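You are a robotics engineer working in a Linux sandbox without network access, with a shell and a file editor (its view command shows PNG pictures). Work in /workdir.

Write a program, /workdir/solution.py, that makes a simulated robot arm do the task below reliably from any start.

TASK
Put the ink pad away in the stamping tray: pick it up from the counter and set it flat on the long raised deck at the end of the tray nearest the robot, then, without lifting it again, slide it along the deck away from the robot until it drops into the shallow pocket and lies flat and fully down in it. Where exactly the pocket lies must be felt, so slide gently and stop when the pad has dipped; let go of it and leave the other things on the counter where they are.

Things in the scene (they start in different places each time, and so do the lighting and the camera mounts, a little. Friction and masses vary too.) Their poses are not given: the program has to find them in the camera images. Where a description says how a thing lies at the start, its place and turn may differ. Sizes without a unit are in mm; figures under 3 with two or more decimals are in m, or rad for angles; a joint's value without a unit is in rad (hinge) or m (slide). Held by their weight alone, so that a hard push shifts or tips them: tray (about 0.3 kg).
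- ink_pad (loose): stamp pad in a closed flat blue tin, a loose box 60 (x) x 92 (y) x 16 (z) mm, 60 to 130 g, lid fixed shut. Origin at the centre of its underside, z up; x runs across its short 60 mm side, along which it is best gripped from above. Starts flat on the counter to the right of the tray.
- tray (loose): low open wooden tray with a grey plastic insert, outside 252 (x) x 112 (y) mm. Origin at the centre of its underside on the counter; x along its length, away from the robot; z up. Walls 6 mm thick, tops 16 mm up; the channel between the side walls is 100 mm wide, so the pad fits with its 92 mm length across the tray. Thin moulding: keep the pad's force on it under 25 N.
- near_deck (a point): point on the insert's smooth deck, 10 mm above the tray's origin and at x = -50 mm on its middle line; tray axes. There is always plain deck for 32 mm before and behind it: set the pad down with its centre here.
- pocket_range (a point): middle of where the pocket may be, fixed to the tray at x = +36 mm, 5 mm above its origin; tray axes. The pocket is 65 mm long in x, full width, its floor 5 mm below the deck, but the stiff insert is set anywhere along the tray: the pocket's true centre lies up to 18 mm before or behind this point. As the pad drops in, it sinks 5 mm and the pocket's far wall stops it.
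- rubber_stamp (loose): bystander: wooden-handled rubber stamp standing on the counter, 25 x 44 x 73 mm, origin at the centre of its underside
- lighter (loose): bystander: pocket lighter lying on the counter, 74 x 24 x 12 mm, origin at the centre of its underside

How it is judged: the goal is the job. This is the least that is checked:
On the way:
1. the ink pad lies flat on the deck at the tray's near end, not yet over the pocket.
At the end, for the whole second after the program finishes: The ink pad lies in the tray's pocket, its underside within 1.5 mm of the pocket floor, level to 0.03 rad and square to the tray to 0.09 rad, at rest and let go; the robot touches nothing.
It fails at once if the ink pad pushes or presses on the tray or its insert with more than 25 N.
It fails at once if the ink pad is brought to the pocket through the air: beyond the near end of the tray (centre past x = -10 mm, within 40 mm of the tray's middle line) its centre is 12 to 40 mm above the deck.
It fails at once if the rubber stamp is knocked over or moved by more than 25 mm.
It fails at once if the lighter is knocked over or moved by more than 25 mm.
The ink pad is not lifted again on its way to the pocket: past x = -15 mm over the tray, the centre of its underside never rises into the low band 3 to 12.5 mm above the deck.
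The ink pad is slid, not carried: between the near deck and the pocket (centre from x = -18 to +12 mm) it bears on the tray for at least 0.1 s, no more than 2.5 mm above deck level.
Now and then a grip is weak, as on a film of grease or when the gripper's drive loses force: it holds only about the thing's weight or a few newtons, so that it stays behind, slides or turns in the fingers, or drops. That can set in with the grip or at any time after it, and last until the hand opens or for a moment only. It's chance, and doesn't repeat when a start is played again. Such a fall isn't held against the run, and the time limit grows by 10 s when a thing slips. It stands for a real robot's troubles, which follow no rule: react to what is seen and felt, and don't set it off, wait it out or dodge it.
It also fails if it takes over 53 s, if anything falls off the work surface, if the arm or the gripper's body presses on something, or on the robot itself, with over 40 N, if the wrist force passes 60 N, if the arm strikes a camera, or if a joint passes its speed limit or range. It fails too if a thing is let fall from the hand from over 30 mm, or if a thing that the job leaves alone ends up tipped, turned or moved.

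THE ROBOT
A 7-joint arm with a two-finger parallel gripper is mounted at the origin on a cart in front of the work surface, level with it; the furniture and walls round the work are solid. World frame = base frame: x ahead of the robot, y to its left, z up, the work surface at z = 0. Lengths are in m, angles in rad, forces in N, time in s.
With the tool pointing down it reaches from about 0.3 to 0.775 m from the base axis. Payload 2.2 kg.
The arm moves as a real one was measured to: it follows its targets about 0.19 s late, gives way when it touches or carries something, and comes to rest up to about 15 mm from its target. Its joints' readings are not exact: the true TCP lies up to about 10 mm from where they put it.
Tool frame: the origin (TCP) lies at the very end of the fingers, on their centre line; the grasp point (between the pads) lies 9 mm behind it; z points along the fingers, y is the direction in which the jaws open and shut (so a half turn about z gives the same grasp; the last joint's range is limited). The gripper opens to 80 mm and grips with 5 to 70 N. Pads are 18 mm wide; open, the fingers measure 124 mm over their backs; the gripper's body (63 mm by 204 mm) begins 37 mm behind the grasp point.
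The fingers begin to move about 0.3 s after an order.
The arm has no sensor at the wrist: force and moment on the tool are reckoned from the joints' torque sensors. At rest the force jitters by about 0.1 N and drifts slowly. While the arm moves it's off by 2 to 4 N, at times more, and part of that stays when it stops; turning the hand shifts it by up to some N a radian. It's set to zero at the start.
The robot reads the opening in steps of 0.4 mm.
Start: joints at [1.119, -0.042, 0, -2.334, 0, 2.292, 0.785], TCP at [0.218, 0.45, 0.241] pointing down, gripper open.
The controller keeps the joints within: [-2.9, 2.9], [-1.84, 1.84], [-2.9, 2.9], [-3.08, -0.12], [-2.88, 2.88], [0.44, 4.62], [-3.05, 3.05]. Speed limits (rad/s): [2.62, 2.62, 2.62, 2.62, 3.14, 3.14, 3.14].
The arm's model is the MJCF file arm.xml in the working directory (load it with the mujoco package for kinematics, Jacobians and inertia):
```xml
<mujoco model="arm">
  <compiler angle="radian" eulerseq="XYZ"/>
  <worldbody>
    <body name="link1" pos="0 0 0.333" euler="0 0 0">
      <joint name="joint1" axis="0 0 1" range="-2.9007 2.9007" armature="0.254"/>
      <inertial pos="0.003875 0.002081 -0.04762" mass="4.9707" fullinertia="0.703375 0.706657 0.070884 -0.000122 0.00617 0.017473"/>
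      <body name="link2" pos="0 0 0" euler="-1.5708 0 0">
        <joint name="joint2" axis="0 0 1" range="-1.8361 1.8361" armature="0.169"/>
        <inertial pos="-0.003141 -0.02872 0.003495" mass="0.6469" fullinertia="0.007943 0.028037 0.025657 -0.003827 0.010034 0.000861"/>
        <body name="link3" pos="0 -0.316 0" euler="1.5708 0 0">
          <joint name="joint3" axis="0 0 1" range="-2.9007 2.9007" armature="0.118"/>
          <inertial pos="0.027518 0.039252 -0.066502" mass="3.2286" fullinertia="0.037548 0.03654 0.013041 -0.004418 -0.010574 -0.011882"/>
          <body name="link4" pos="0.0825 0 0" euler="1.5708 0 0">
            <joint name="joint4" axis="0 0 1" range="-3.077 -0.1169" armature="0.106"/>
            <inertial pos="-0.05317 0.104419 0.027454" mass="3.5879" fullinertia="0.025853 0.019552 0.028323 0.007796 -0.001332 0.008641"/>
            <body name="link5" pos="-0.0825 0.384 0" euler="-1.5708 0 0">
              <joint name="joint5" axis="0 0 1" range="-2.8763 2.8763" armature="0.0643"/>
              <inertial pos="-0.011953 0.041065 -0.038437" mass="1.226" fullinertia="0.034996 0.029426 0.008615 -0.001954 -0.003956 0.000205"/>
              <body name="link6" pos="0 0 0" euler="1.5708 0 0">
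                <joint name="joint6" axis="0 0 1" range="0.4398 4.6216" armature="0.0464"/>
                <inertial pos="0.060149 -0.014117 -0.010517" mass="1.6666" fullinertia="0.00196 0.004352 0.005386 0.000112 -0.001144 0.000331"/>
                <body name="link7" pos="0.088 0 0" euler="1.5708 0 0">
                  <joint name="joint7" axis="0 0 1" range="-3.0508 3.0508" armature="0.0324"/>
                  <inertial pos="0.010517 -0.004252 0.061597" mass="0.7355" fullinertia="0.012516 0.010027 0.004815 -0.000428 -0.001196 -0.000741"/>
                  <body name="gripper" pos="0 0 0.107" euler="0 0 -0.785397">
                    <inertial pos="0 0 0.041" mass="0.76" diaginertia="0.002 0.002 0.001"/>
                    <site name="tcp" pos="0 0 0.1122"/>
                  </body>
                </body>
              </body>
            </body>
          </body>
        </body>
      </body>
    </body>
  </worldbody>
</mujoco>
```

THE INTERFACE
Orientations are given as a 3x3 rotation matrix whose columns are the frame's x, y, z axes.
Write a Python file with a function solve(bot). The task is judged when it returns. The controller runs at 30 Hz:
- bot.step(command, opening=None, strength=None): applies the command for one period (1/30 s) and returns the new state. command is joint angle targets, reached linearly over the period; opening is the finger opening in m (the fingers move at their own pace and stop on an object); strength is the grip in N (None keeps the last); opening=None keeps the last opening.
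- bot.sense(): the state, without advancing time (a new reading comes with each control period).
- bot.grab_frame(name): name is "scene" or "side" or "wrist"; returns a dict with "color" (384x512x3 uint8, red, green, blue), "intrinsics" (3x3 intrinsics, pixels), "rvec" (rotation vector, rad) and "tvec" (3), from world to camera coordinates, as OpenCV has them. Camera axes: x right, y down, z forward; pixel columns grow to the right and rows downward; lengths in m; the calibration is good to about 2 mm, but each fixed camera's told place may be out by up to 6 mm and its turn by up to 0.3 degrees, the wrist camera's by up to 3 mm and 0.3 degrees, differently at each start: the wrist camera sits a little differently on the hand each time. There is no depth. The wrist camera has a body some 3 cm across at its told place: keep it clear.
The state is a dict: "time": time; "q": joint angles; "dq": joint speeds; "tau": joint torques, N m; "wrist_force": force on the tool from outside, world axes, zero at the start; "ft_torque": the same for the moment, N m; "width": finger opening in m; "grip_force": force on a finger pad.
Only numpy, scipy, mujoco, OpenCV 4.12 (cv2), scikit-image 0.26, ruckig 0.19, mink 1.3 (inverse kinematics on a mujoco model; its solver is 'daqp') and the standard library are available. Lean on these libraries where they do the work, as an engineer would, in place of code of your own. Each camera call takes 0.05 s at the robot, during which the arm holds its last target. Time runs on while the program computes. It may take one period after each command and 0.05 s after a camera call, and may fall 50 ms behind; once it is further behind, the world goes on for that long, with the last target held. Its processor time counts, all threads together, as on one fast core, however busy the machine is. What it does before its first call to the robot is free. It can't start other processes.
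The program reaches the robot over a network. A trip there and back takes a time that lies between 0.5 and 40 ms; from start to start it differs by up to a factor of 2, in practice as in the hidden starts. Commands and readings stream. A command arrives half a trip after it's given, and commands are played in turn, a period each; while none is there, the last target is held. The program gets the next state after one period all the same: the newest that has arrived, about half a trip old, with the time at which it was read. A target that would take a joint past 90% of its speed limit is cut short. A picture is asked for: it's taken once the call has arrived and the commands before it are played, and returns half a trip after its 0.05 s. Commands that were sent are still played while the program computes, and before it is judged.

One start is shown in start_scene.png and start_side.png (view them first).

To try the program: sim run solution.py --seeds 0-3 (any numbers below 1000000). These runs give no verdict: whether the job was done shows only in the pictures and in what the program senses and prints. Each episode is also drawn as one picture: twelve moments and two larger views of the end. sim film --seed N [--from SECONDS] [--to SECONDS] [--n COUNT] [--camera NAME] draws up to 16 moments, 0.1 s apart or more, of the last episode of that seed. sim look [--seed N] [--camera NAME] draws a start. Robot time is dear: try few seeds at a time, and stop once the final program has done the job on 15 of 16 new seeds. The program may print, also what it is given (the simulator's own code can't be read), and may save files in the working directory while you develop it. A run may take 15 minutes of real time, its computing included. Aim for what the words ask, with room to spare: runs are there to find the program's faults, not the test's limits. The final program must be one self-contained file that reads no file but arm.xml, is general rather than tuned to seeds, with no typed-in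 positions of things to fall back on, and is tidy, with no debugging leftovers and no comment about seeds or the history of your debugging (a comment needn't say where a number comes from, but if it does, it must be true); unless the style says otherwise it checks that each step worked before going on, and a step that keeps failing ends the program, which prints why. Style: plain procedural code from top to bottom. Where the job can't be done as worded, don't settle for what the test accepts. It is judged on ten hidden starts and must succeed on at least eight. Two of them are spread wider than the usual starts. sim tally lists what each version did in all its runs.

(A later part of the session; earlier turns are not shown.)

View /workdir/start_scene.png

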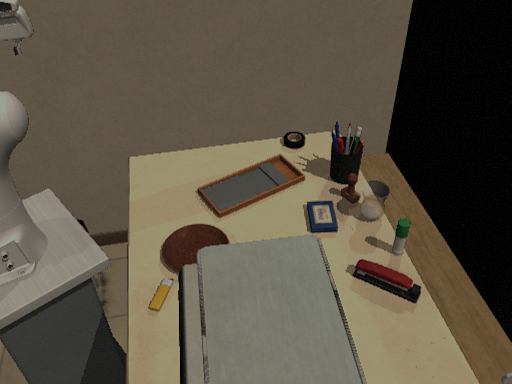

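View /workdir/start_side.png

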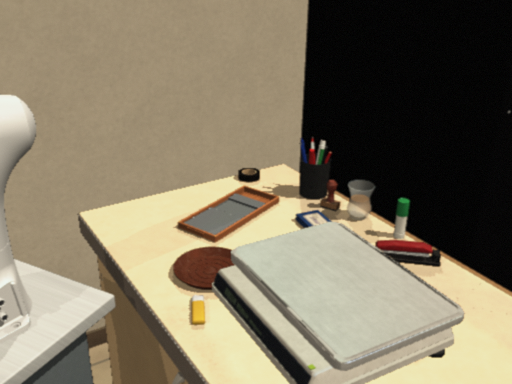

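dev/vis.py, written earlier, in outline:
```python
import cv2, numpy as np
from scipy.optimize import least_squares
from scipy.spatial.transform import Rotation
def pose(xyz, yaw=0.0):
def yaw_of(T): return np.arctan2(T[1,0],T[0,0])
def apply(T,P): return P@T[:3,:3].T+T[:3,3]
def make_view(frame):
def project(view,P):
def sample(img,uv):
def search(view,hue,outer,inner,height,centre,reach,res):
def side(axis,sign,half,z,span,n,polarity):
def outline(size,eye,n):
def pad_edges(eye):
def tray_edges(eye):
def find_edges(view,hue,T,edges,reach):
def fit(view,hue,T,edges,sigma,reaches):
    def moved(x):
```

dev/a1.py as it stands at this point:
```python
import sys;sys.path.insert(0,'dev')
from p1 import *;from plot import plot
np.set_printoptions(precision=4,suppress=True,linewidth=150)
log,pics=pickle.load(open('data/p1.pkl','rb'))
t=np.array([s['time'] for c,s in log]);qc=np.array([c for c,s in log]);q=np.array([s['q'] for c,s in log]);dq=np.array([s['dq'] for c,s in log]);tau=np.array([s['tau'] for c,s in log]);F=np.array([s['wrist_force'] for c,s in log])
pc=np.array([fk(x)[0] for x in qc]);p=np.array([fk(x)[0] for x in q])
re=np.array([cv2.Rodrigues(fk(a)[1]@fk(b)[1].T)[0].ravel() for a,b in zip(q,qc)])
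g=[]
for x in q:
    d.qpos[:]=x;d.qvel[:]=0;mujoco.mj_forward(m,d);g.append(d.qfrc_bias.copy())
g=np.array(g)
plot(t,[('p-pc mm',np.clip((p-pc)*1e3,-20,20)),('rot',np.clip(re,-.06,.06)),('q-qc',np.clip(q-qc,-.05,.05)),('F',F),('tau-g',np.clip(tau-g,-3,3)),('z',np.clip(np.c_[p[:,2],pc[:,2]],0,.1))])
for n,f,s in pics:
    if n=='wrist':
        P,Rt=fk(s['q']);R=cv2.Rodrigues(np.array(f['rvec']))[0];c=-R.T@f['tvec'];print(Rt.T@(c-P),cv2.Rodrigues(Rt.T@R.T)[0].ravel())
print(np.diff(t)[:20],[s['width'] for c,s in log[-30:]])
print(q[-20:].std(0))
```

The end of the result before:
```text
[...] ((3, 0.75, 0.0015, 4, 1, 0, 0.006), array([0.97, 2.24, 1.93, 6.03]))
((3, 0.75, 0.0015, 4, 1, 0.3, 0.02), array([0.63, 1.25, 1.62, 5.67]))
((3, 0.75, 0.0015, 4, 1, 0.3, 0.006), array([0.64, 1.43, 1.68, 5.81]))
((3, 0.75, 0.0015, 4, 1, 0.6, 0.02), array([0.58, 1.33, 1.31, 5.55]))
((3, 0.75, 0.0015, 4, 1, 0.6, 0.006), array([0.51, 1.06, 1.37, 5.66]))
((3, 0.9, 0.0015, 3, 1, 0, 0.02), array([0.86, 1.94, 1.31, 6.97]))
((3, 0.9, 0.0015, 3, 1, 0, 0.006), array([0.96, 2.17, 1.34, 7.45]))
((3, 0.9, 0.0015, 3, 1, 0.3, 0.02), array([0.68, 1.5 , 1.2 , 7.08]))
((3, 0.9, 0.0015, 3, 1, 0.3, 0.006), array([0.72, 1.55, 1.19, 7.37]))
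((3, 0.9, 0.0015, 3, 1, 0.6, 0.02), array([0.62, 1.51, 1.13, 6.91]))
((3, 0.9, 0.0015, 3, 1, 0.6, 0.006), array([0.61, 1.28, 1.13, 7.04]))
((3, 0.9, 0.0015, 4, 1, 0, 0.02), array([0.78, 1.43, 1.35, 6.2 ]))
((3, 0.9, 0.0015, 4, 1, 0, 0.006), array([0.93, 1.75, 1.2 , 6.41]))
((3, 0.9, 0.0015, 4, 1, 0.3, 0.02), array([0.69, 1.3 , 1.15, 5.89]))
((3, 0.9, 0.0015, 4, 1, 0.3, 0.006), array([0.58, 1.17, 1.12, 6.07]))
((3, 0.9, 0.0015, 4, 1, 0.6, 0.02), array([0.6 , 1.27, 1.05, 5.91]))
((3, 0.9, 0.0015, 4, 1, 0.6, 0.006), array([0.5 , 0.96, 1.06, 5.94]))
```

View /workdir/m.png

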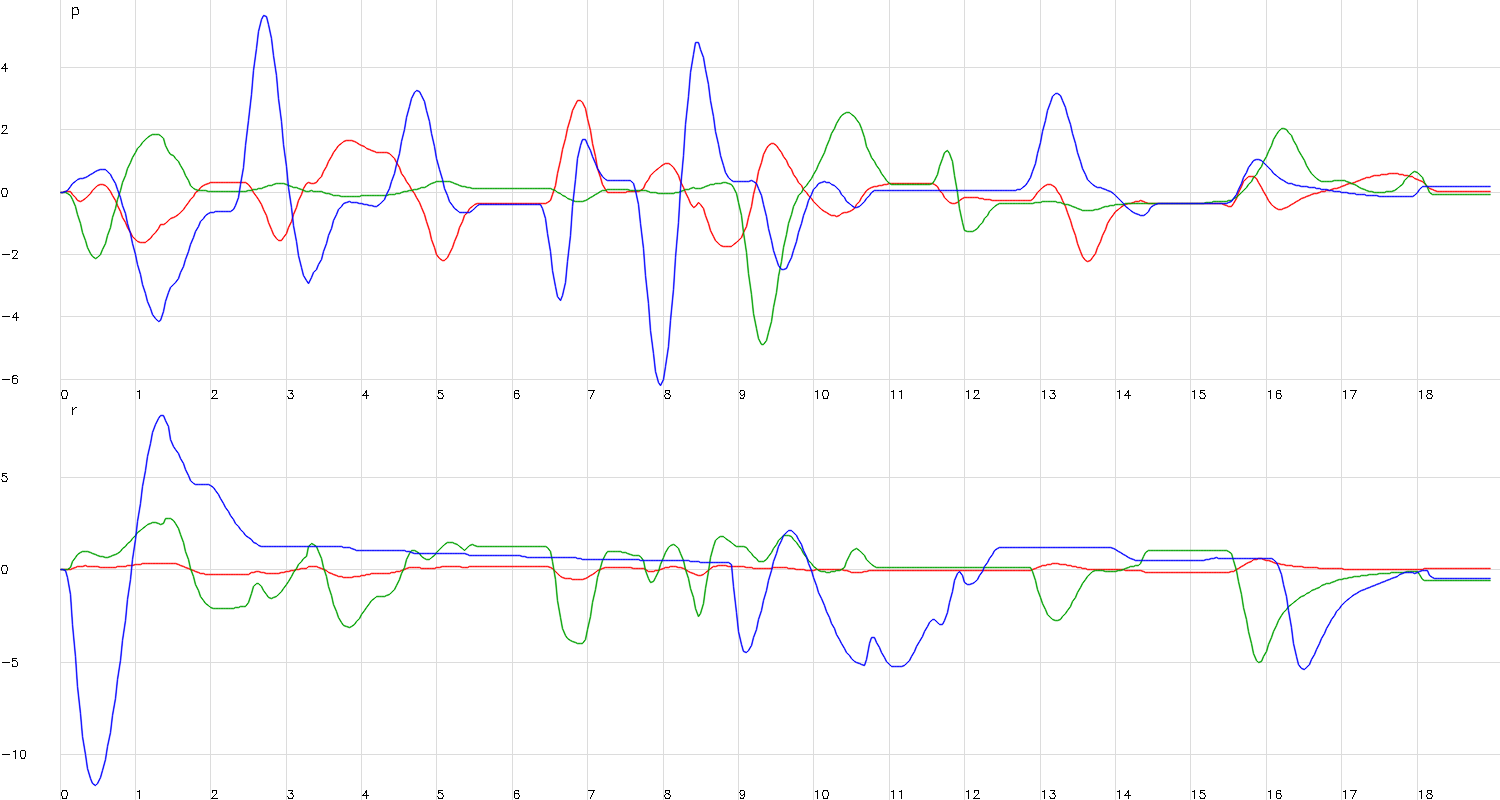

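```bash
cd /workdir; cat > dev/mot.py <<'E'
from types import SimpleNamespace
import mink, mujoco, ruckig
DT=1/30
MODEL=mujoco.MjModel.from_xml_path('arm.xml');DATA=mujoco.MjData(MODEL)
JOINT_K=np.diag([40,30,50,25,35,25,10.]);JOINT_D=np.diag([4,6,5,5,3,2,1.]);FLANGE_K=np.diag([400]*3+[15.]*3);FLANGE_D=np.diag([37]*3+[2.]*3)
FRICTION=0.8*np.array([.85,1.15,.75,.75,.8,.76,.33]);DELAY=4
FLIP=np.diag([1.,-1,-1])
def kinematics(q):
    DATA.qpos[:]=q;mujoco.mj_kinematics(MODEL,DATA);mujoco.mj_comPos(MODEL,DATA)
    T=pose(DATA.site('tcp').xpos);T[:3,:3]=DATA.site('tcp').xmat.reshape(3,3)
    Jt,Jf=np.zeros((2,6,7));mujoco.mj_jacSite(MODEL,DATA,Jt[:3],Jt[3:],0);mujoco.mj_jacBody(MODEL,DATA,Jf[:3],Jf[3:],MODEL.body('gripper').id)
    return T,Jt,Jf
def to_pose(ref):
    T=pose(ref[:3]);T[:3,:3]=Rotation.from_euler('ZYX',ref[3:]).as_matrix()@FLIP;return T
def to_ref(T):
    a=Rotation.from_matrix(T[:3,:3]@FLIP).as_euler('ZYX');mid=np.arctan2(T[1,3],T[0,3])+np.pi/4
    a[0]=mid+(a[0]-mid+np.pi)%(2*np.pi)-np.pi
    return np.r_[T[:3,3],a]
def connect(bot):
    s=bot.sense();T=kinematics(s['q'])[0]
    r=SimpleNamespace(bot=bot,state=s,tcp=T,ref=to_ref(T),plan=[s['q'].copy()]*(DELAY+1),bias=np.zeros(7),ik=mink.Configuration(MODEL,s['q']))
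    r.tasks=[mink.FrameTask('tcp','site',1.0,1.0),mink.PostureTask(MODEL,[0,0,.1,0,0,0,0])];r.tasks[1].set_target(np.zeros(7))
    r.limits=[mink.ConfigurationLimit(MODEL)]
    return r
def tick(r,ref):
    r.ref=ref;r.tasks[0].set_target(mink.SE3.from_matrix(to_pose(ref)))
    for _ in range(2):r.ik.integrate_inplace(mink.solve_ik(r.ik,r.tasks,DT,'daqp',1e-6,limits=r.limits),DT)
    q=r.ik.q;v=(q-r.plan[-1])/DT;r.plan=r.plan[1:]+[q]
    _,Jt,J=kinematics(r.state['q']);K=JOINT_K+J.T@FLANGE_K@J;B=JOINT_D+J.T@FLANGE_D@J
    e=r.plan[0]-r.state['q']
    r.bias+=2*DT*K@np.clip(e,-.01,.01)
    u=FRICTION*np.clip(v/.01+e/.0015,-1,1)+r.bias+B@v
    r.state=r.bot.step(q+np.linalg.solve(K,u)+0.6*np.clip(e,-.03,.03));r.tcp=kinematics(r.state['q'])[0]
def path(a,b,speed,acc):
    i=ruckig.InputParameter(6);i.current_position=list(a);i.target_position=list(b);i.synchronization=ruckig.Synchronization.Phase
    i.max_velocity=[speed]*3+[1.6,.8,.8];i.max_acceleration=[acc]*3+[4,2,2];i.max_jerk=[4*acc]*3+[16,8,8]
    tr=ruckig.Trajectory(6);ruckig.Ruckig(6).calculate(i,tr)
    return [np.array(tr.at_time(min(t,tr.duration))[0]) for t in np.arange(DT,tr.duration+DT,DT)]
def move(r,T,speed=.45,acc=.8,wait=.4):
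    for ref in path(r.ref,to_ref(T),speed,acc):tick(r,ref)
    for _ in range(int(wait*30)):tick(r,r.ref)
E
cat > dev/rec.py <<'E'

import pickle as _pk, time as _tm, traceback as _tb
class _Rec:
    def __init__(s,b):s.b=b;s.log=[];s.pics=[]
    def sense(s):return s.b.sense()
    def step(s,c,opening=None,strength=None):
        st=s.b.step(c,opening=opening,strength=strength);r=_R[0] if _R else None
        s.log.append((np.array(c),st,None if r is None else (r.ref.copy(),r.plan[0].copy(),r.bias.copy(),getattr(r,'press',None))));return st
    def grab_frame(s,n):
        f=s.b.grab_frame(n);s.pics.append((n,f,s.b.sense()));return f
_R=[];_connect=connect;_solve=solve
def connect(b):
    _R.append(_connect(b));return _R[0]
def solve(bot):
    b=_Rec(bot)
    try:_solve(b)
    except Exception:print(_tb.format_exc())
    fn='data/r%d.pkl'%(int(b.pics[0][1]['color'].sum())%1000000);_pk.dump((b.log,b.pics),open(fn,'wb'));print('LOG',fn)
E
cat > dev/p2m.py <<'E'
ABOVE=np.array([[0,1,0,0],[1,0,0,0],[0,0,-1,0],[0,0,0,1.]])
def solve(bot):
    r=connect(bot)
    v=make_view(bot.grab_frame('scene'));bot.grab_frame('side')
    s,tray=search(v,'wood',(0.128,0.059),(0.105,0.047),0.011,(0.5,0),0.6,0.005)
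    move(r,tray@pose([0.05,-0.075,0.38])@ABOVE)
    v=make_view(bot.grab_frame('wrist'))
    tray,q,_=fit(v,'wood',tray,tray_edges,[.02,.02,.01,.002,.002,.1],(0.02,0.008,0.004))
    s,pad=search(v,'blue',PAD[:2],LABEL,0.016,tray[:2,3],0.48,0.004)
    pad,q2,_=fit(v,'blue',pad,pad_edges,[.02,.02,.01,.002,.002,.1],(0.008,0.004))
    print(q,tray[:3,3],yaw_of(tray),s,q2,pad[:3,3],yaw_of(pad))
    move(r,pose([*pad[:2,3],0],yaw_of(tray))@pose([0.02,0.01,0.24])@ABOVE)
    bot.grab_frame('wrist')
    if (pad[:3,1]@tray[:3,1])<0:pad=pad@pose([0,0,0],np.pi)
    move(r,pad@pose([0,0,0.17])@ABOVE)
    bot.grab_frame('wrist')
E
cat dev/vis.py dev/mot.py dev/p2m.py dev/rec.py > dev/p2.py; sim run dev/p2.py --seeds 12 | tee data/o.txt
```

```text
seed 12: ran (7.04 s, 0.05 s of it while the program computed)
  peaks (forces smoothed over 0.04 s; joint_speed as a share of its limit): {'wrist_N': 2.6, 'joint_speed': 0.48}
  printed:
    0.975 [ 0.51840514 -0.08789136  0.0023809 ] -0.20629272150123654 0.8915507197380066 0.993421052631579 [ 0.6439726  -0.28241834  0.00090593] -0.3093832947560163
    LOG data/r795990.pkl
seed 12 drawn, picture: /workdir/pics/film_3_12.png
1 run
```

```bash
cd /workdir; for s in 9 21 40 49 38; do sim run dev/p2.py --seeds $s | tee -a data/o.txt; done; cat > dev/a6.py <<'E'
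import pickle,cv2,numpy as np,re
rows=[]
for fn in re.findall(r'LOG (\S+)',open('data/o.txt').read()):
    log,pics=pickle.load(open(fn,'rb'));rows.append(np.hstack([f['color'][...,::-1] for n,f,s in pics if n=='wrist']))
cv2.imwrite('m.png',np.vstack(rows))
E
python dev/a6.py
```

View /workdir/m.png

```text
seed 9: ran (7.05 s)
  peaks (forces smoothed over 0.04 s; joint_speed as a share of its limit): {'wrist_N': 2.41, 'joint_speed': 0.53}
  printed:
    0.99 [ 0.47502014 -0.12902069  0.00126287] 0.1232681609633698 0.8970230221748352 0.993421052631579 [ 0.64487919 -0.25621815 -0.00090073] -0.17562024099142487
    LOG data/r468095.pkl
seed 9 drawn, picture: /workdir/pics/film_4_9.png
1 run
seed 21: ran (7.15 s, 0.05 s of it while the program computed)
  peaks (forces smoothed over 0.04 s; joint_speed as a share of its limit): {'wrist_N': 2.05, 'joint_speed': 0.47}
  printed:
    0.985 [ 0.47632042 -0.10233264 -0.00136864] -0.2477796809796747 0.8779933452606201 0.993421052631579 [ 0.56447407 -0.35517888  0.00564031] -0.06738208196028815
    LOG data/r545848.pkl
seed 21 drawn, picture: /workdir/pics/film_5_21.png
1 run
seed 40: ran (7.37 s)
  peaks (forces smoothed over 0.04 s; joint_speed as a share of its limit): {'wrist_N': 2.21, 'joint_speed': 0.47}
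  printed:
    0.14 [ 5.21010866e-01 -1.53917548e-01 -6.65591804e-06] -0.26564917386327785 0.9125332236289978 1.0 [ 0.53813611 -0.38789872 -0.0019374 ] 0.3034905929185042
    LOG data/r133889.pkl
seed 40 drawn, picture: /workdir/pics/film_6_40.png
1 run
seed 49: ran (7.46 s, 0.06 s of it while the program computed)
  peaks (forces smoothed over 0.04 s; joint_speed as a share of its limit): {'wrist_N': 2.17, 'joint_speed': 0.5}
  printed:
    0.97 [ 0.55273758 -0.17551196  0.00243911] 0.038203506450670666 0.9343153834342957 0.9736842105263158 [ 0.4622094  -0.40792983 -0.00308941] -0.5501391744977947
    LOG data/r275341.pkl
seed 49 drawn, picture: /workdir/pics/film_7_49.png
1 run
seed 38: ran (7.65 s, 0.06 s of it while the program computed)
  peaks (forces smoothed over 0.04 s; joint_speed as a share of its limit): {'wrist_N': 2.0, 'joint_speed': 0.53}
  printed:
    1.0 [ 0.55346179 -0.19057853  0.00141691] 0.03723340759619298 0.858260452747345 0.9868421052631579 [ 0.55537672 -0.45618123 -0.00136917] 0.7163128518451835
    LOG data/r568197.pkl
seed 38 drawn, picture: /workdir/pics/film_8_38.png
1 run
```

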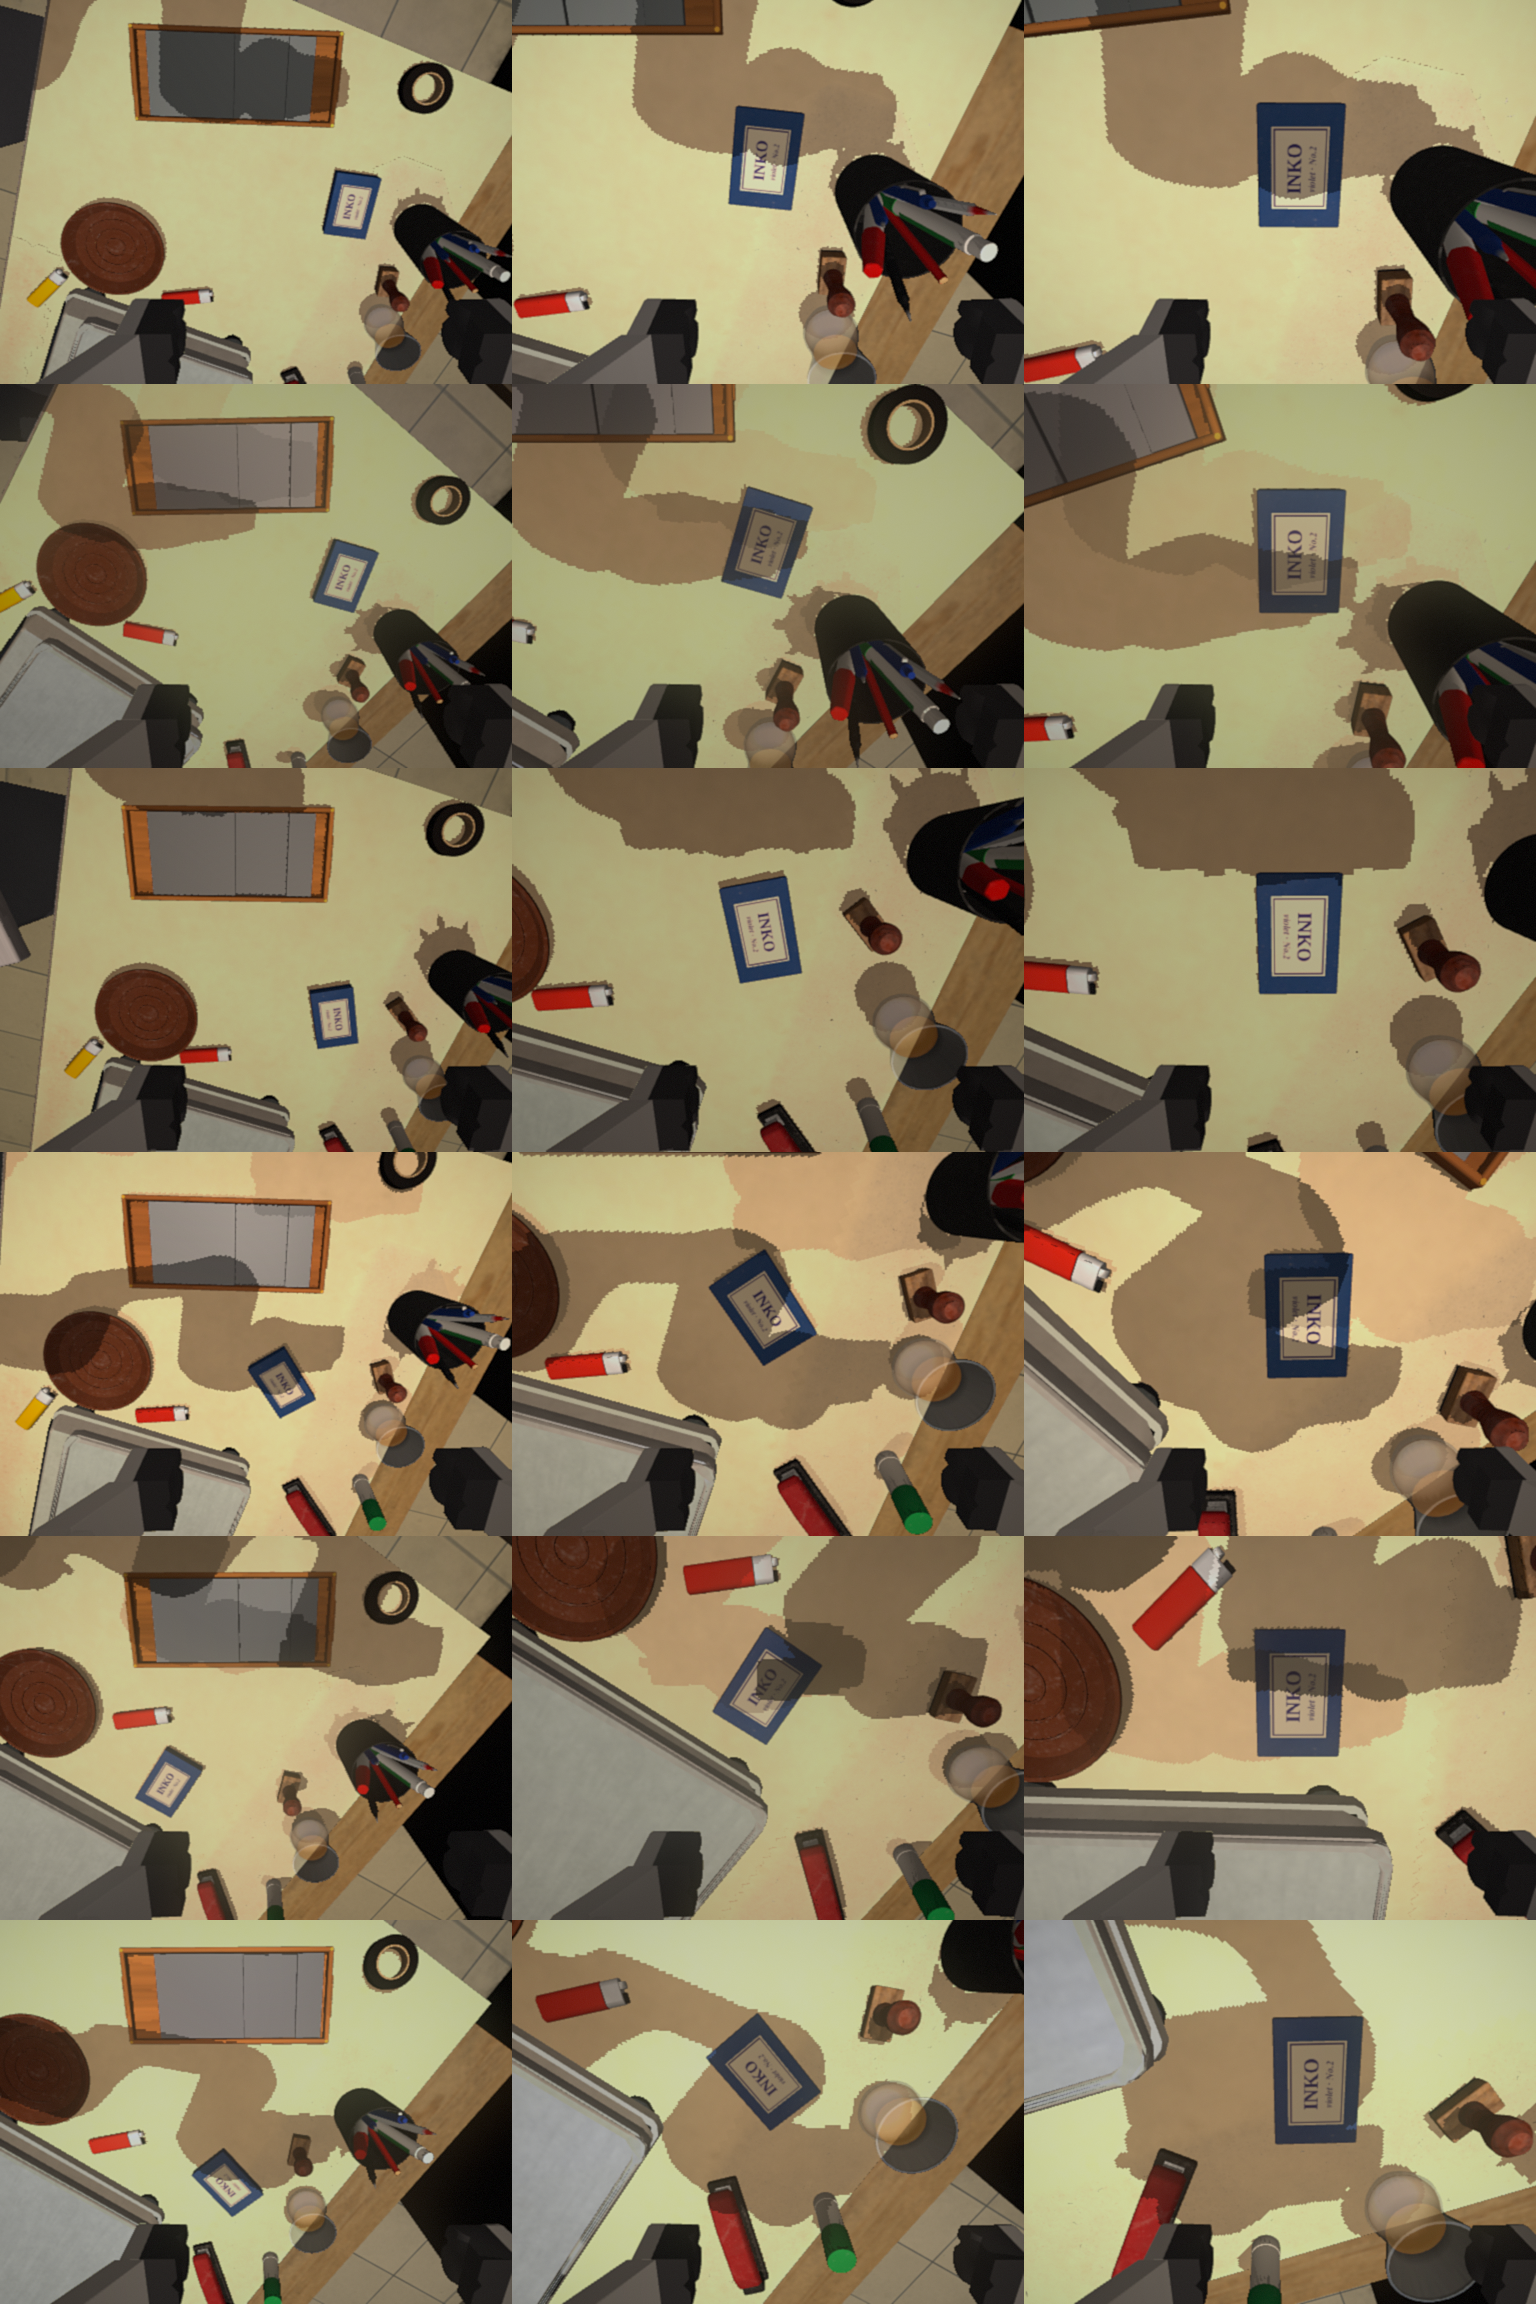

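```bash
cd /workdir; cat > dev/a7.py <<'E'
import sys,pickle,re;sys.path.insert(0,'dev')
from vis import *
rows=[]
for fn in re.findall(r'LOG (\S+)',open('data/o.txt').read())+['data/p1.pkl']:
    log,pics=pickle.load(open(fn,'rb'));row=[]
    for n,f,s in [pics[0],pics[3] if 'p1' not in fn else pics[2]]:
        c=cv2.GaussianBlur(f['color'].astype(np.float32),(3,3),0);L=np.log(c+6);a=L[...,2]-L[...,1];b=L[...,0]-L[...,1]
        v=make_view(f);g=np.dstack([*np.meshgrid(np.linspace(.42,.62,30),np.linspace(-.35,-.05,30)),np.zeros((30,30))])
        m=np.nanmedian(sample(a,project(v,g)));print(round(m,2),end=' ')
        row+=[cv2.applyColorMap(np.clip((a-m)*400+128,0,255).astype(np.uint8),cv2.COLORMAP_JET),cv2.applyColorMap(np.clip(b*255,0,255).astype(np.uint8),cv2.COLORMAP_JET)]
    rows.append(np.hstack(row))
cv2.imwrite('m.png',cv2.resize(np.vstack(rows),None,fx=.75,fy=.75))
E
python dev/a7.py
```

View /workdir/m.png

```text
-0.24 -0.29 -0.25 -0.32 -0.25 -0.31 -0.25 -0.32 -0.23 -0.3 -0.25 -0.23 -0.25 -0.29
```

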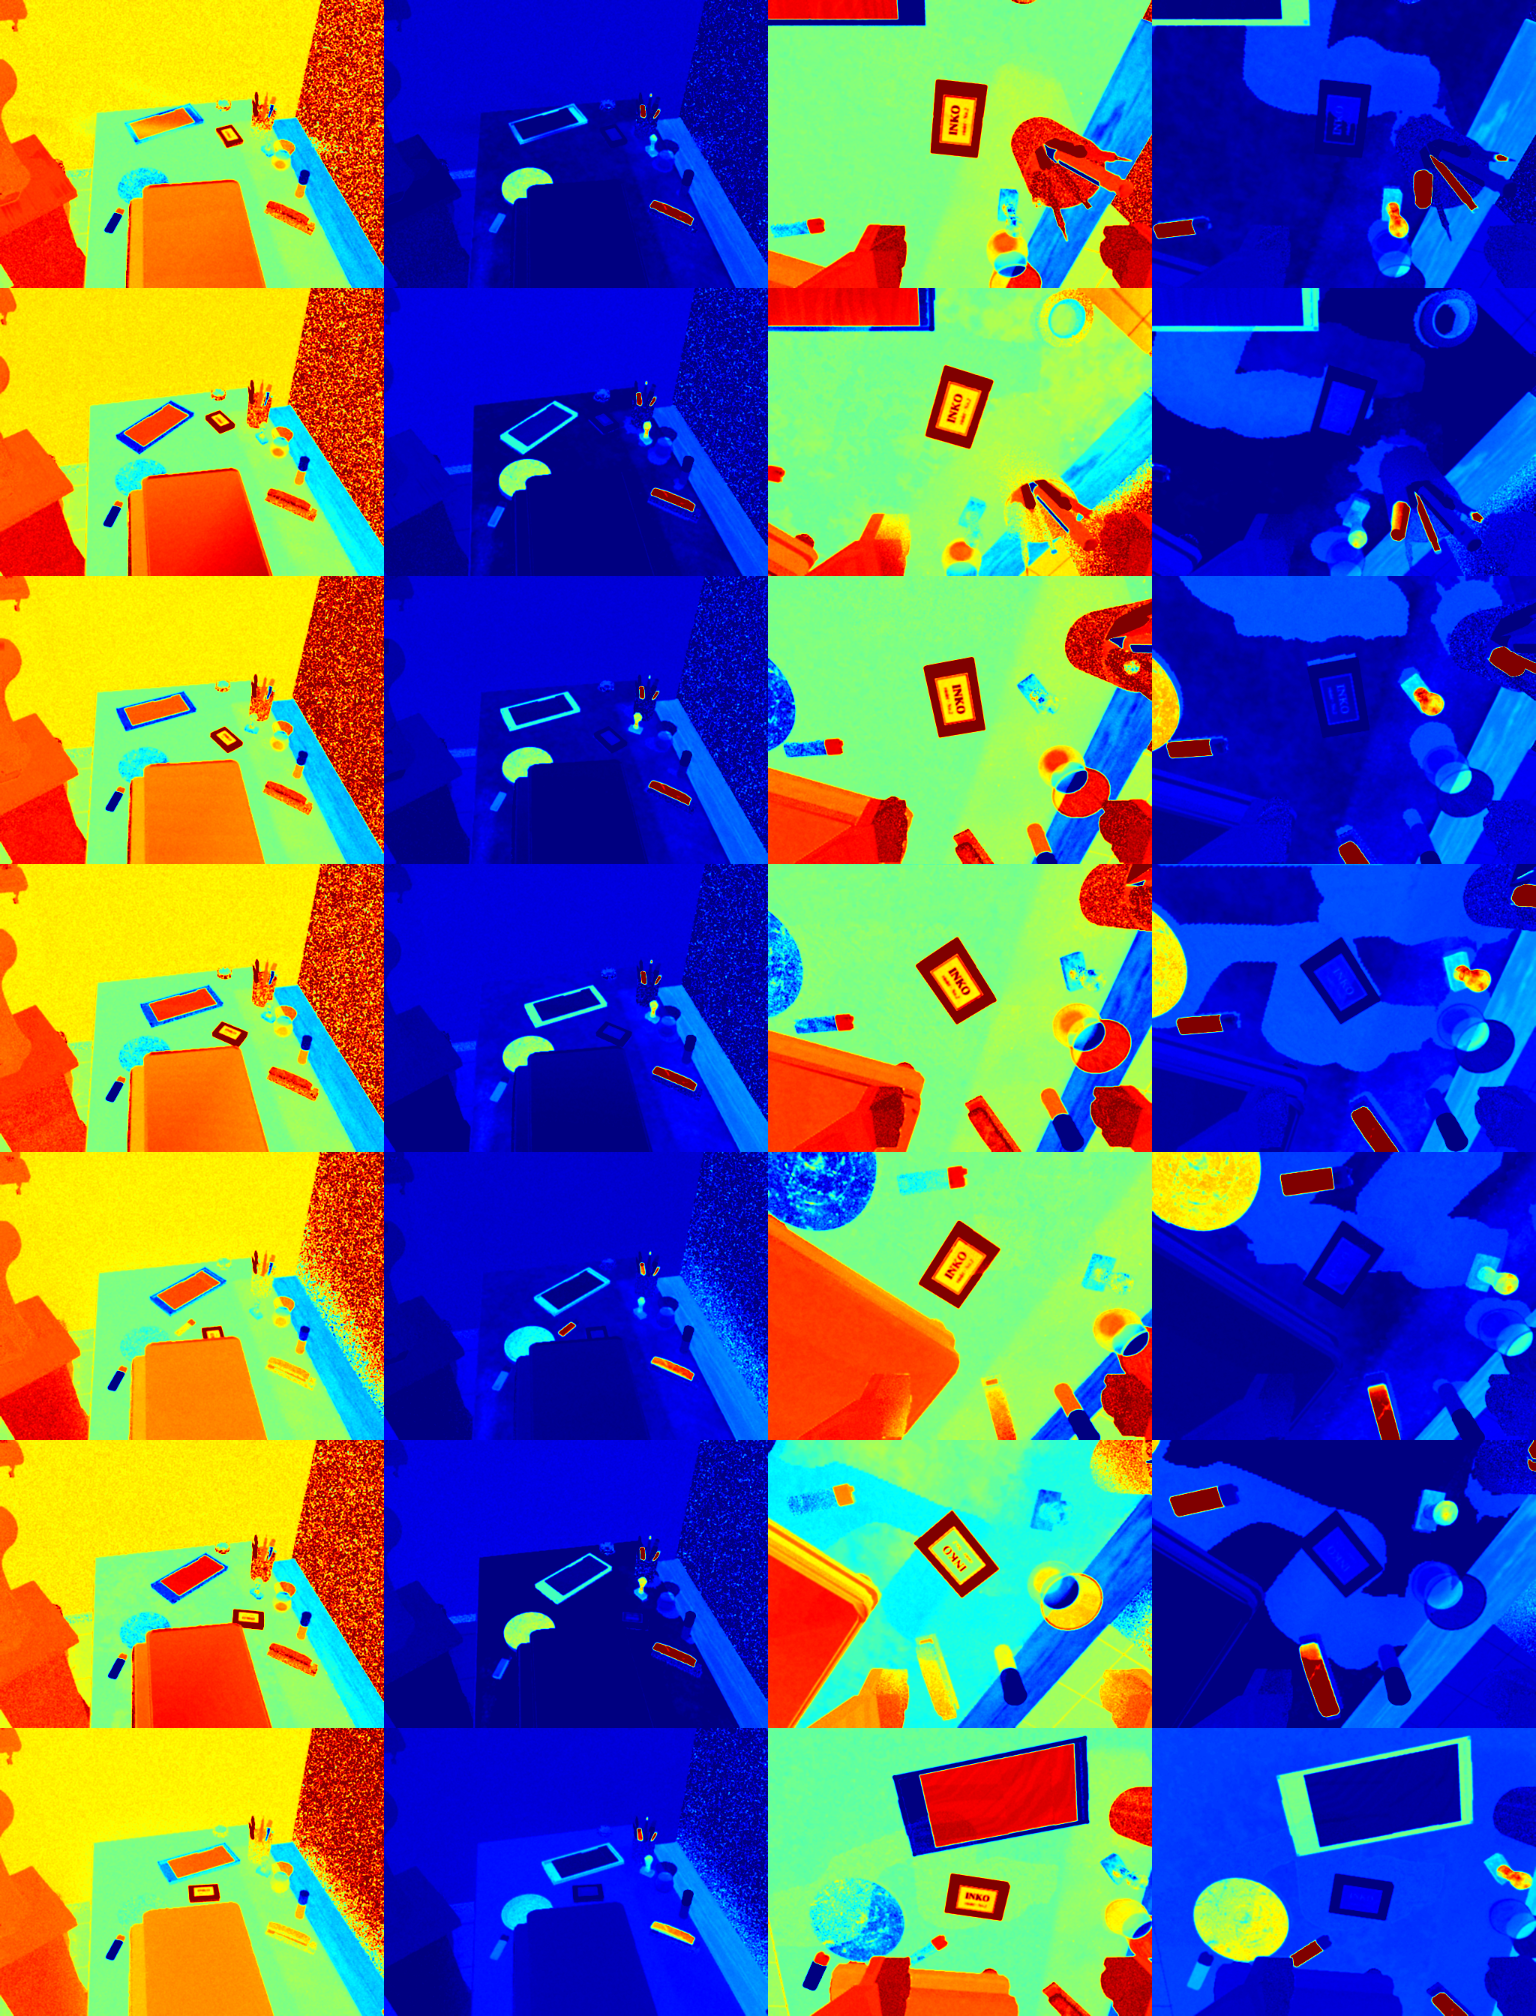

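```bash
cd /workdir; cat > dev/a8.py <<'E'
import sys,pickle,re,time;sys.path.insert(0,'dev')
from vis import *
CELL=0.004
def corners(size):
    return np.array([[x,y,z] for x in (-size[0],size[0]) for y in (-size[1],size[1]) for z in (0,size[2])])
def clutter(view,tray,pad,slack):
    rgb=cv2.blur(view['rgb'],(3,3));log=np.log(rgb+6)
    tone=np.dstack([log[...,2]-log[...,1],log[...,0]-log[...,1],log.mean(2)])
    ring=np.vstack([side(1,s,TRAY[1]+d,0,(-0.12,0.12),30,1)[0] for s in(-1,1) for d in (0.02,)])
    ring=np.vstack([apply(tray,ring)]+[apply(pad,p) for p,_ in outline(PAD+[.02,.02,-PAD[2]],np.zeros(3),(20,20))])
    d=tone-np.nanmedian(sample(tone,project(view,ring)[None])[0],0)
    mask=((np.abs(d[...,0])>0.075)|(d[...,1]>0.33)|(d[...,2]<-1.1)).astype(np.uint8)
    for T,size in((tray,TRAY),(pad,PAD)):
        cv2.fillConvexPoly(mask,cv2.convexHull(project(view,apply(T,corners(size+[slack,slack,0]))).astype(np.int32)),0)
    mask=cv2.morphologyEx(mask,cv2.MORPH_OPEN,np.ones((3,3)))
    return cv2.dilate(cv2.morphologyEx(mask,cv2.MORPH_CLOSE,np.ones((5,5))),np.ones((5,5))).astype(np.float32)
rows=[]
for fn in re.findall(r'LOG (\S+)',open('data/o.txt').read()):
    log,pics=pickle.load(open(fn,'rb'));V=[make_view(f) for n,f,s in pics]
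    s,tray=search(V[0],'wood',(0.128,0.059),(0.105,0.047),0.011,(0.5,0),0.6,0.005);t0=tray
    v=V[2];s,tray=search(v,'wood',(0.128,0.059),(0.105,0.047),0.011,tray[:2,3],0.22,0.004)
    tray,q,_=fit(v,'wood',tray,tray_edges,[.02,.02,.01,.002,.002,.1],(0.01,0.004));print(s,q,(tray-t0)[:3,3])
    s,pad=search(v,'blue',PAD[:2],LABEL,0.016,tray[:2,3],0.48,0.004)
    pad,q2,_=fit(v,'blue',pad,pad_edges,[.02,.02,.01,.002,.002,.1],(0.008,0.004))
    t=time.process_time()
    g=np.arange(-60,61)*CELL;xy=np.dstack(np.meshgrid(pad[0,3]+g,pad[1,3]-g))
    M=[clutter(v,tray,pad,0.004 if i>1 else .012) for i,v in enumerate(V)];row=[cv2.resize(M[3]*255,(484,363)).astype(np.uint8)];row=[cv2.cvtColor(np.pad(row[0],((0,121),(0,0))),cv2.COLOR_GRAY2BGR)]
    for use in ([2,3],[0,2,3],[0,1,2,3]):
        occ=np.ones(xy.shape[:2],np.uint8);lv=[]
        for h in (0.005,0.028,0.05,0.07,0.09,0.11,.13):
            P=np.dstack([xy,np.full(xy.shape[:2],h)]);occ=cv2.dilate(occ,cv2.getStructuringElement(cv2.MORPH_CROSS,(3,3)))
            for i in use:occ=occ&~(sample(M[i],project(V[i],P))<0.5)
            lv.append(occ)
        im=np.nan_to_num(sample(V[2]['rgb'],project(V[2],np.dstack([xy,0*xy[...,0]]))))[...,::-1].astype(np.uint8).copy()
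        im[np.any(lv[2:],0)]=(255,0,255);im[lv[2]>0]=(0,0,255);im=cv2.resize(im,None,fx=4,fy=4,interpolation=0)
        b=apply(pad,np.array([[.102,.032,0],[-.102,.032,0],[-.102,-.032,0],[.102,-.032,0]]))-pad[:3,3]
        cv2.polylines(im,[(242+b[:,:2]*[1000,-1000]).astype(np.int32)],True,(255,0,0));row.append(im)
    rows.append(np.hstack(row))
cv2.imwrite('m.png',cv2.resize(np.vstack(rows),None,fx=.7,fy=.7))
E
python dev/a8.py
```

View /workdir/m.png

```text
0.8020483255386353 0.975 [ 0.00327757 -0.01290754  0.00261115]
0.5789743661880493 0.99 [ 0.00013071 -0.01900362  0.00131769]
0.7626810669898987 0.985 [-0.0086062  -0.02234311 -0.00131569]
0.7434117197990417 1.0 [-0.01238219 -0.02867728 -0.00154684]
0.5482096672058105 0.96 [ 0.00281641 -0.02050369  0.00220502]
0.6345170140266418 1.0 [-0.00143395 -0.01076359  0.00088233]
```

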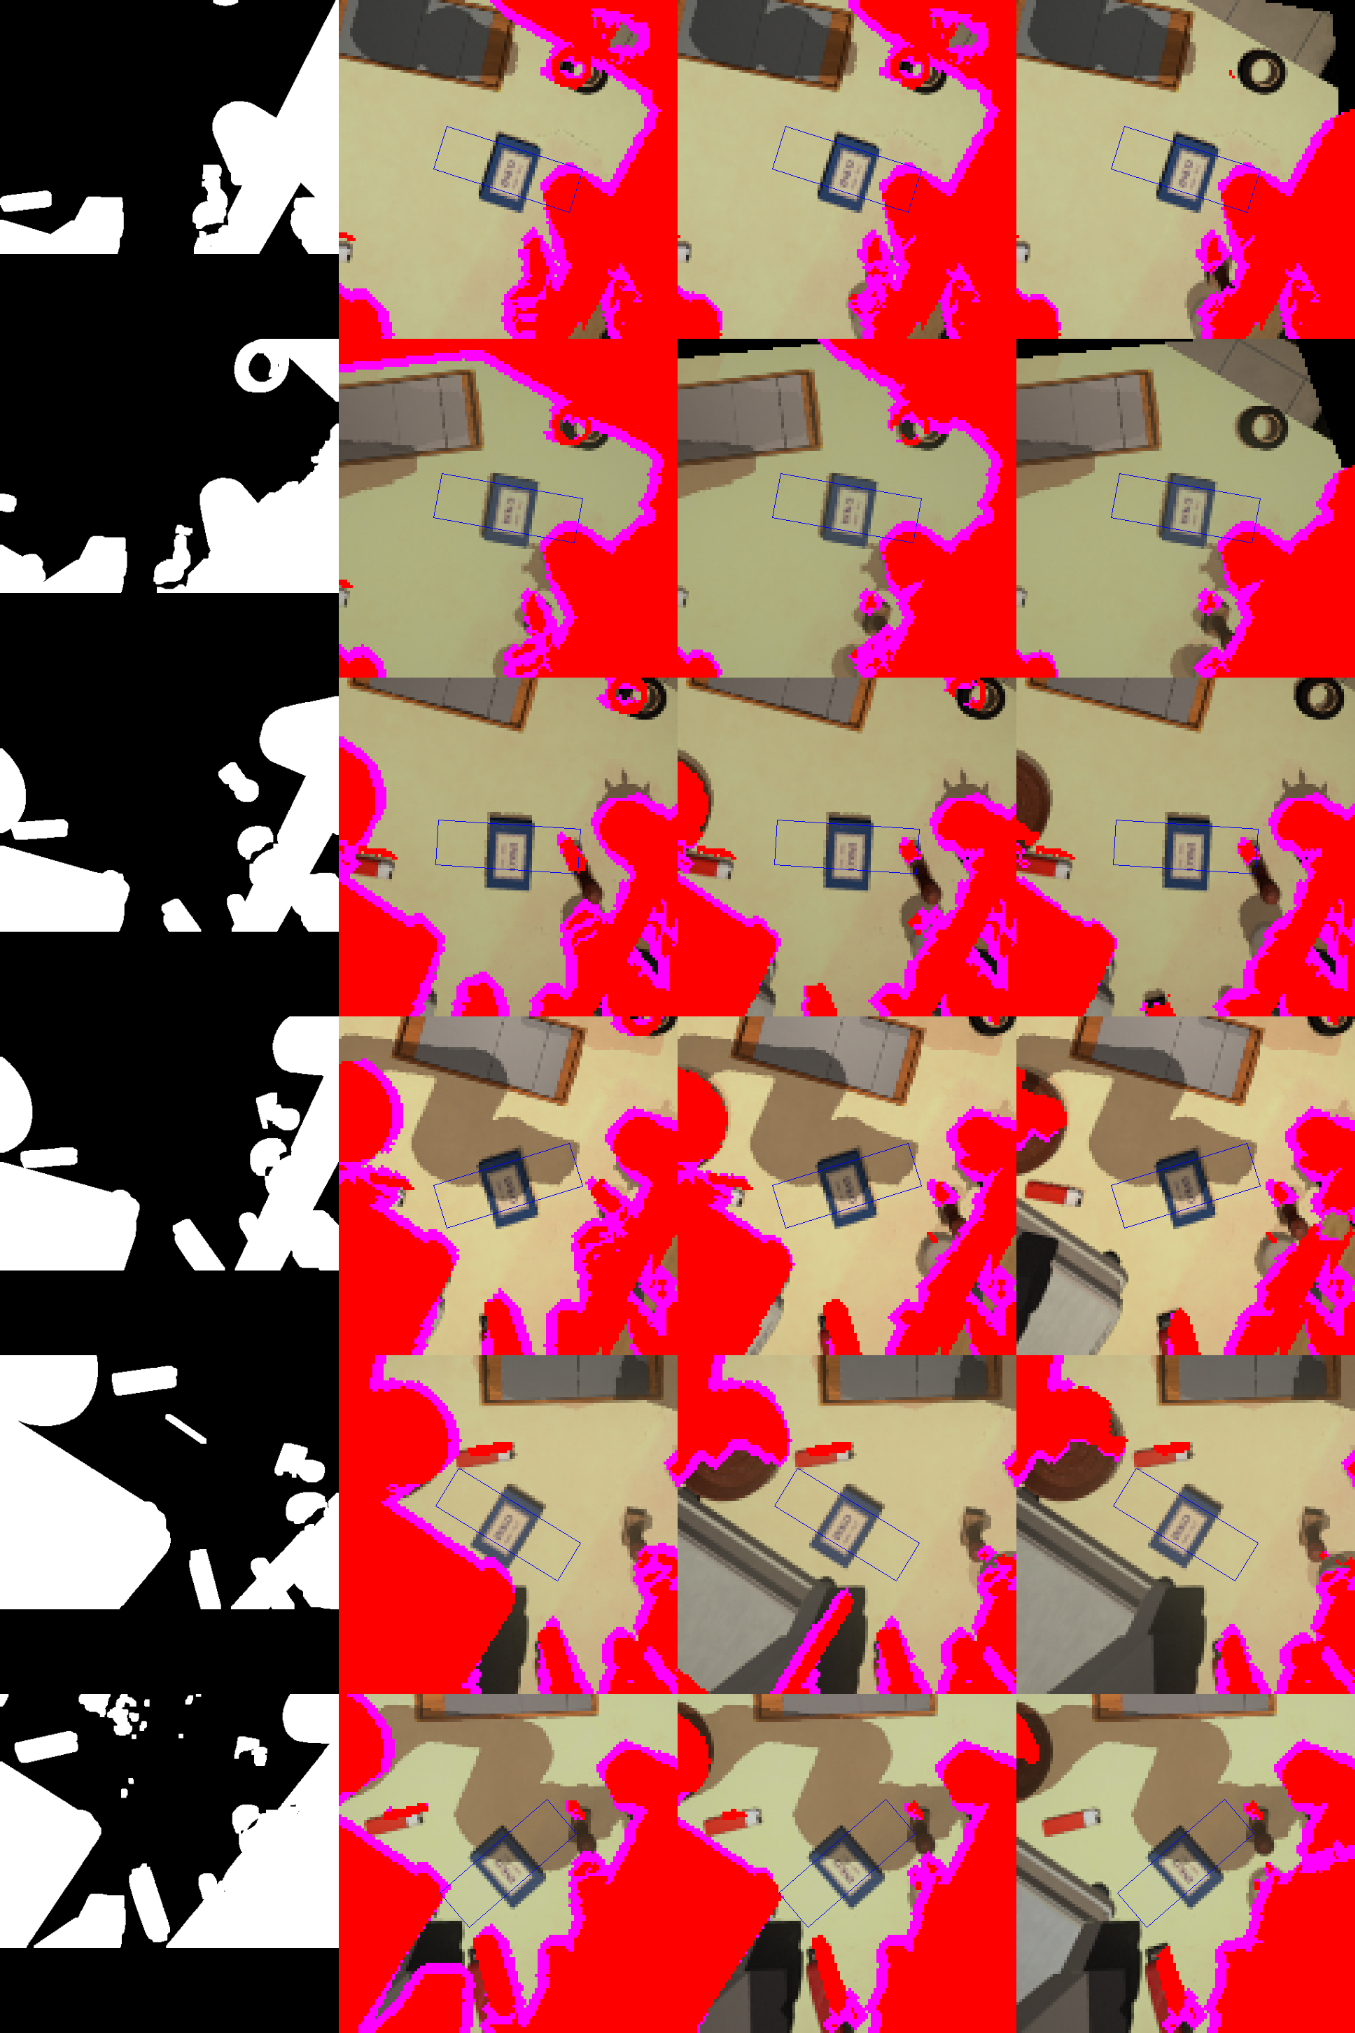

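```bash
cd /workdir; cat > dev/a9.py <<'E'
import sys,pickle,re,time;sys.path.insert(0,'dev')
import vis;from vis import *
np.set_printoptions(precision=2,suppress=True,linewidth=170)
for fn in re.findall(r'LOG (\S+)',open('data/o.txt').read()):
    log,pics=pickle.load(open(fn,'rb'));V=[make_view(f) for n,f,s in pics]
    s,pad=search(V[2],'blue',PAD[:2],LABEL,0.016,(.5,-.3),0.48,0.004)
    pad,q2,_=fit(V[2],'blue',pad,pad_edges,[.02,.02,.01,.002,.002,.1],(0.008,0.004))
    v=V[4]
    T,q,_=fit(v,'blue',pad,lambda e:outline(PAD,e,(24,20)),[.02,.02,.01,1e-5,1e-5,.1],(0.006,0.003,.002))
    # rectified blue profile
    res=0.0001;x=np.arange(-350,351)*res;y=np.arange(-520,521)*res
    top=sample(v['rgb'],project(v,apply(T,np.dstack([*np.meshgrid(x,y),np.full((len(y),len(x)),.016)]))))[...,0]
    def ed(p,ax,at):
        g=np.abs(np.gradient(p));o=[]
        for a in at:
            k=np.abs(ax-a)<0.0012;o.append((g[k]**2*ax[k]).sum()/(g[k]**2).sum()*1e3)
        return np.array(o)
    print(fn,T[2,3].round(4),apply(np.linalg.inv(T),v['eye']),ed(top[300:740].mean(0),x,(-.03,-.0203,.0203,.03)),ed(top[:,200:500].mean(1),y,(-.046,-.031,.031,.046)))
cv2.imwrite('m.png',top)
E
python dev/a9.py
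```

```text
data/r795990.pkl 0.0027 [-0.02  0.07  0.26] [-30.26 -20.48  20.49  30.34] [-45.64 -30.74  31.05  46.9 ]
data/r468095.pkl 0.003 [-0.02  0.07  0.26] [-30.27 -20.46  20.29  30.29] [-45.31 -30.37  31.    46.96]
data/r545848.pkl 0.0008 [-0.02  0.07  0.27] [-30.53 -20.32  20.67  30.32] [-45.61 -30.84  31.17  46.92]
data/r133889.pkl -0.0015 [-0.02  0.07  0.26] [-30.25 -20.16  20.64  30.28] [-45.64 -30.91  30.95  46.82]
data/r275341.pkl 0.0047 [-0.01  0.07  0.26] [-29.94 -20.34  20.    29.95] [-45.84 -32.14  30.21  45.78]
data/r568197.pkl 0.0002 [-0.02  0.07  0.26] [-29.95 -21.06  20.73  29.89] [-45.99 -30.97  30.97  46.96]
[ WARN:0@1.095] global loadsave.cpp:1063 imwrite_ Unsupported depth image for selected encoder is fallbacked to CV_8U.
```

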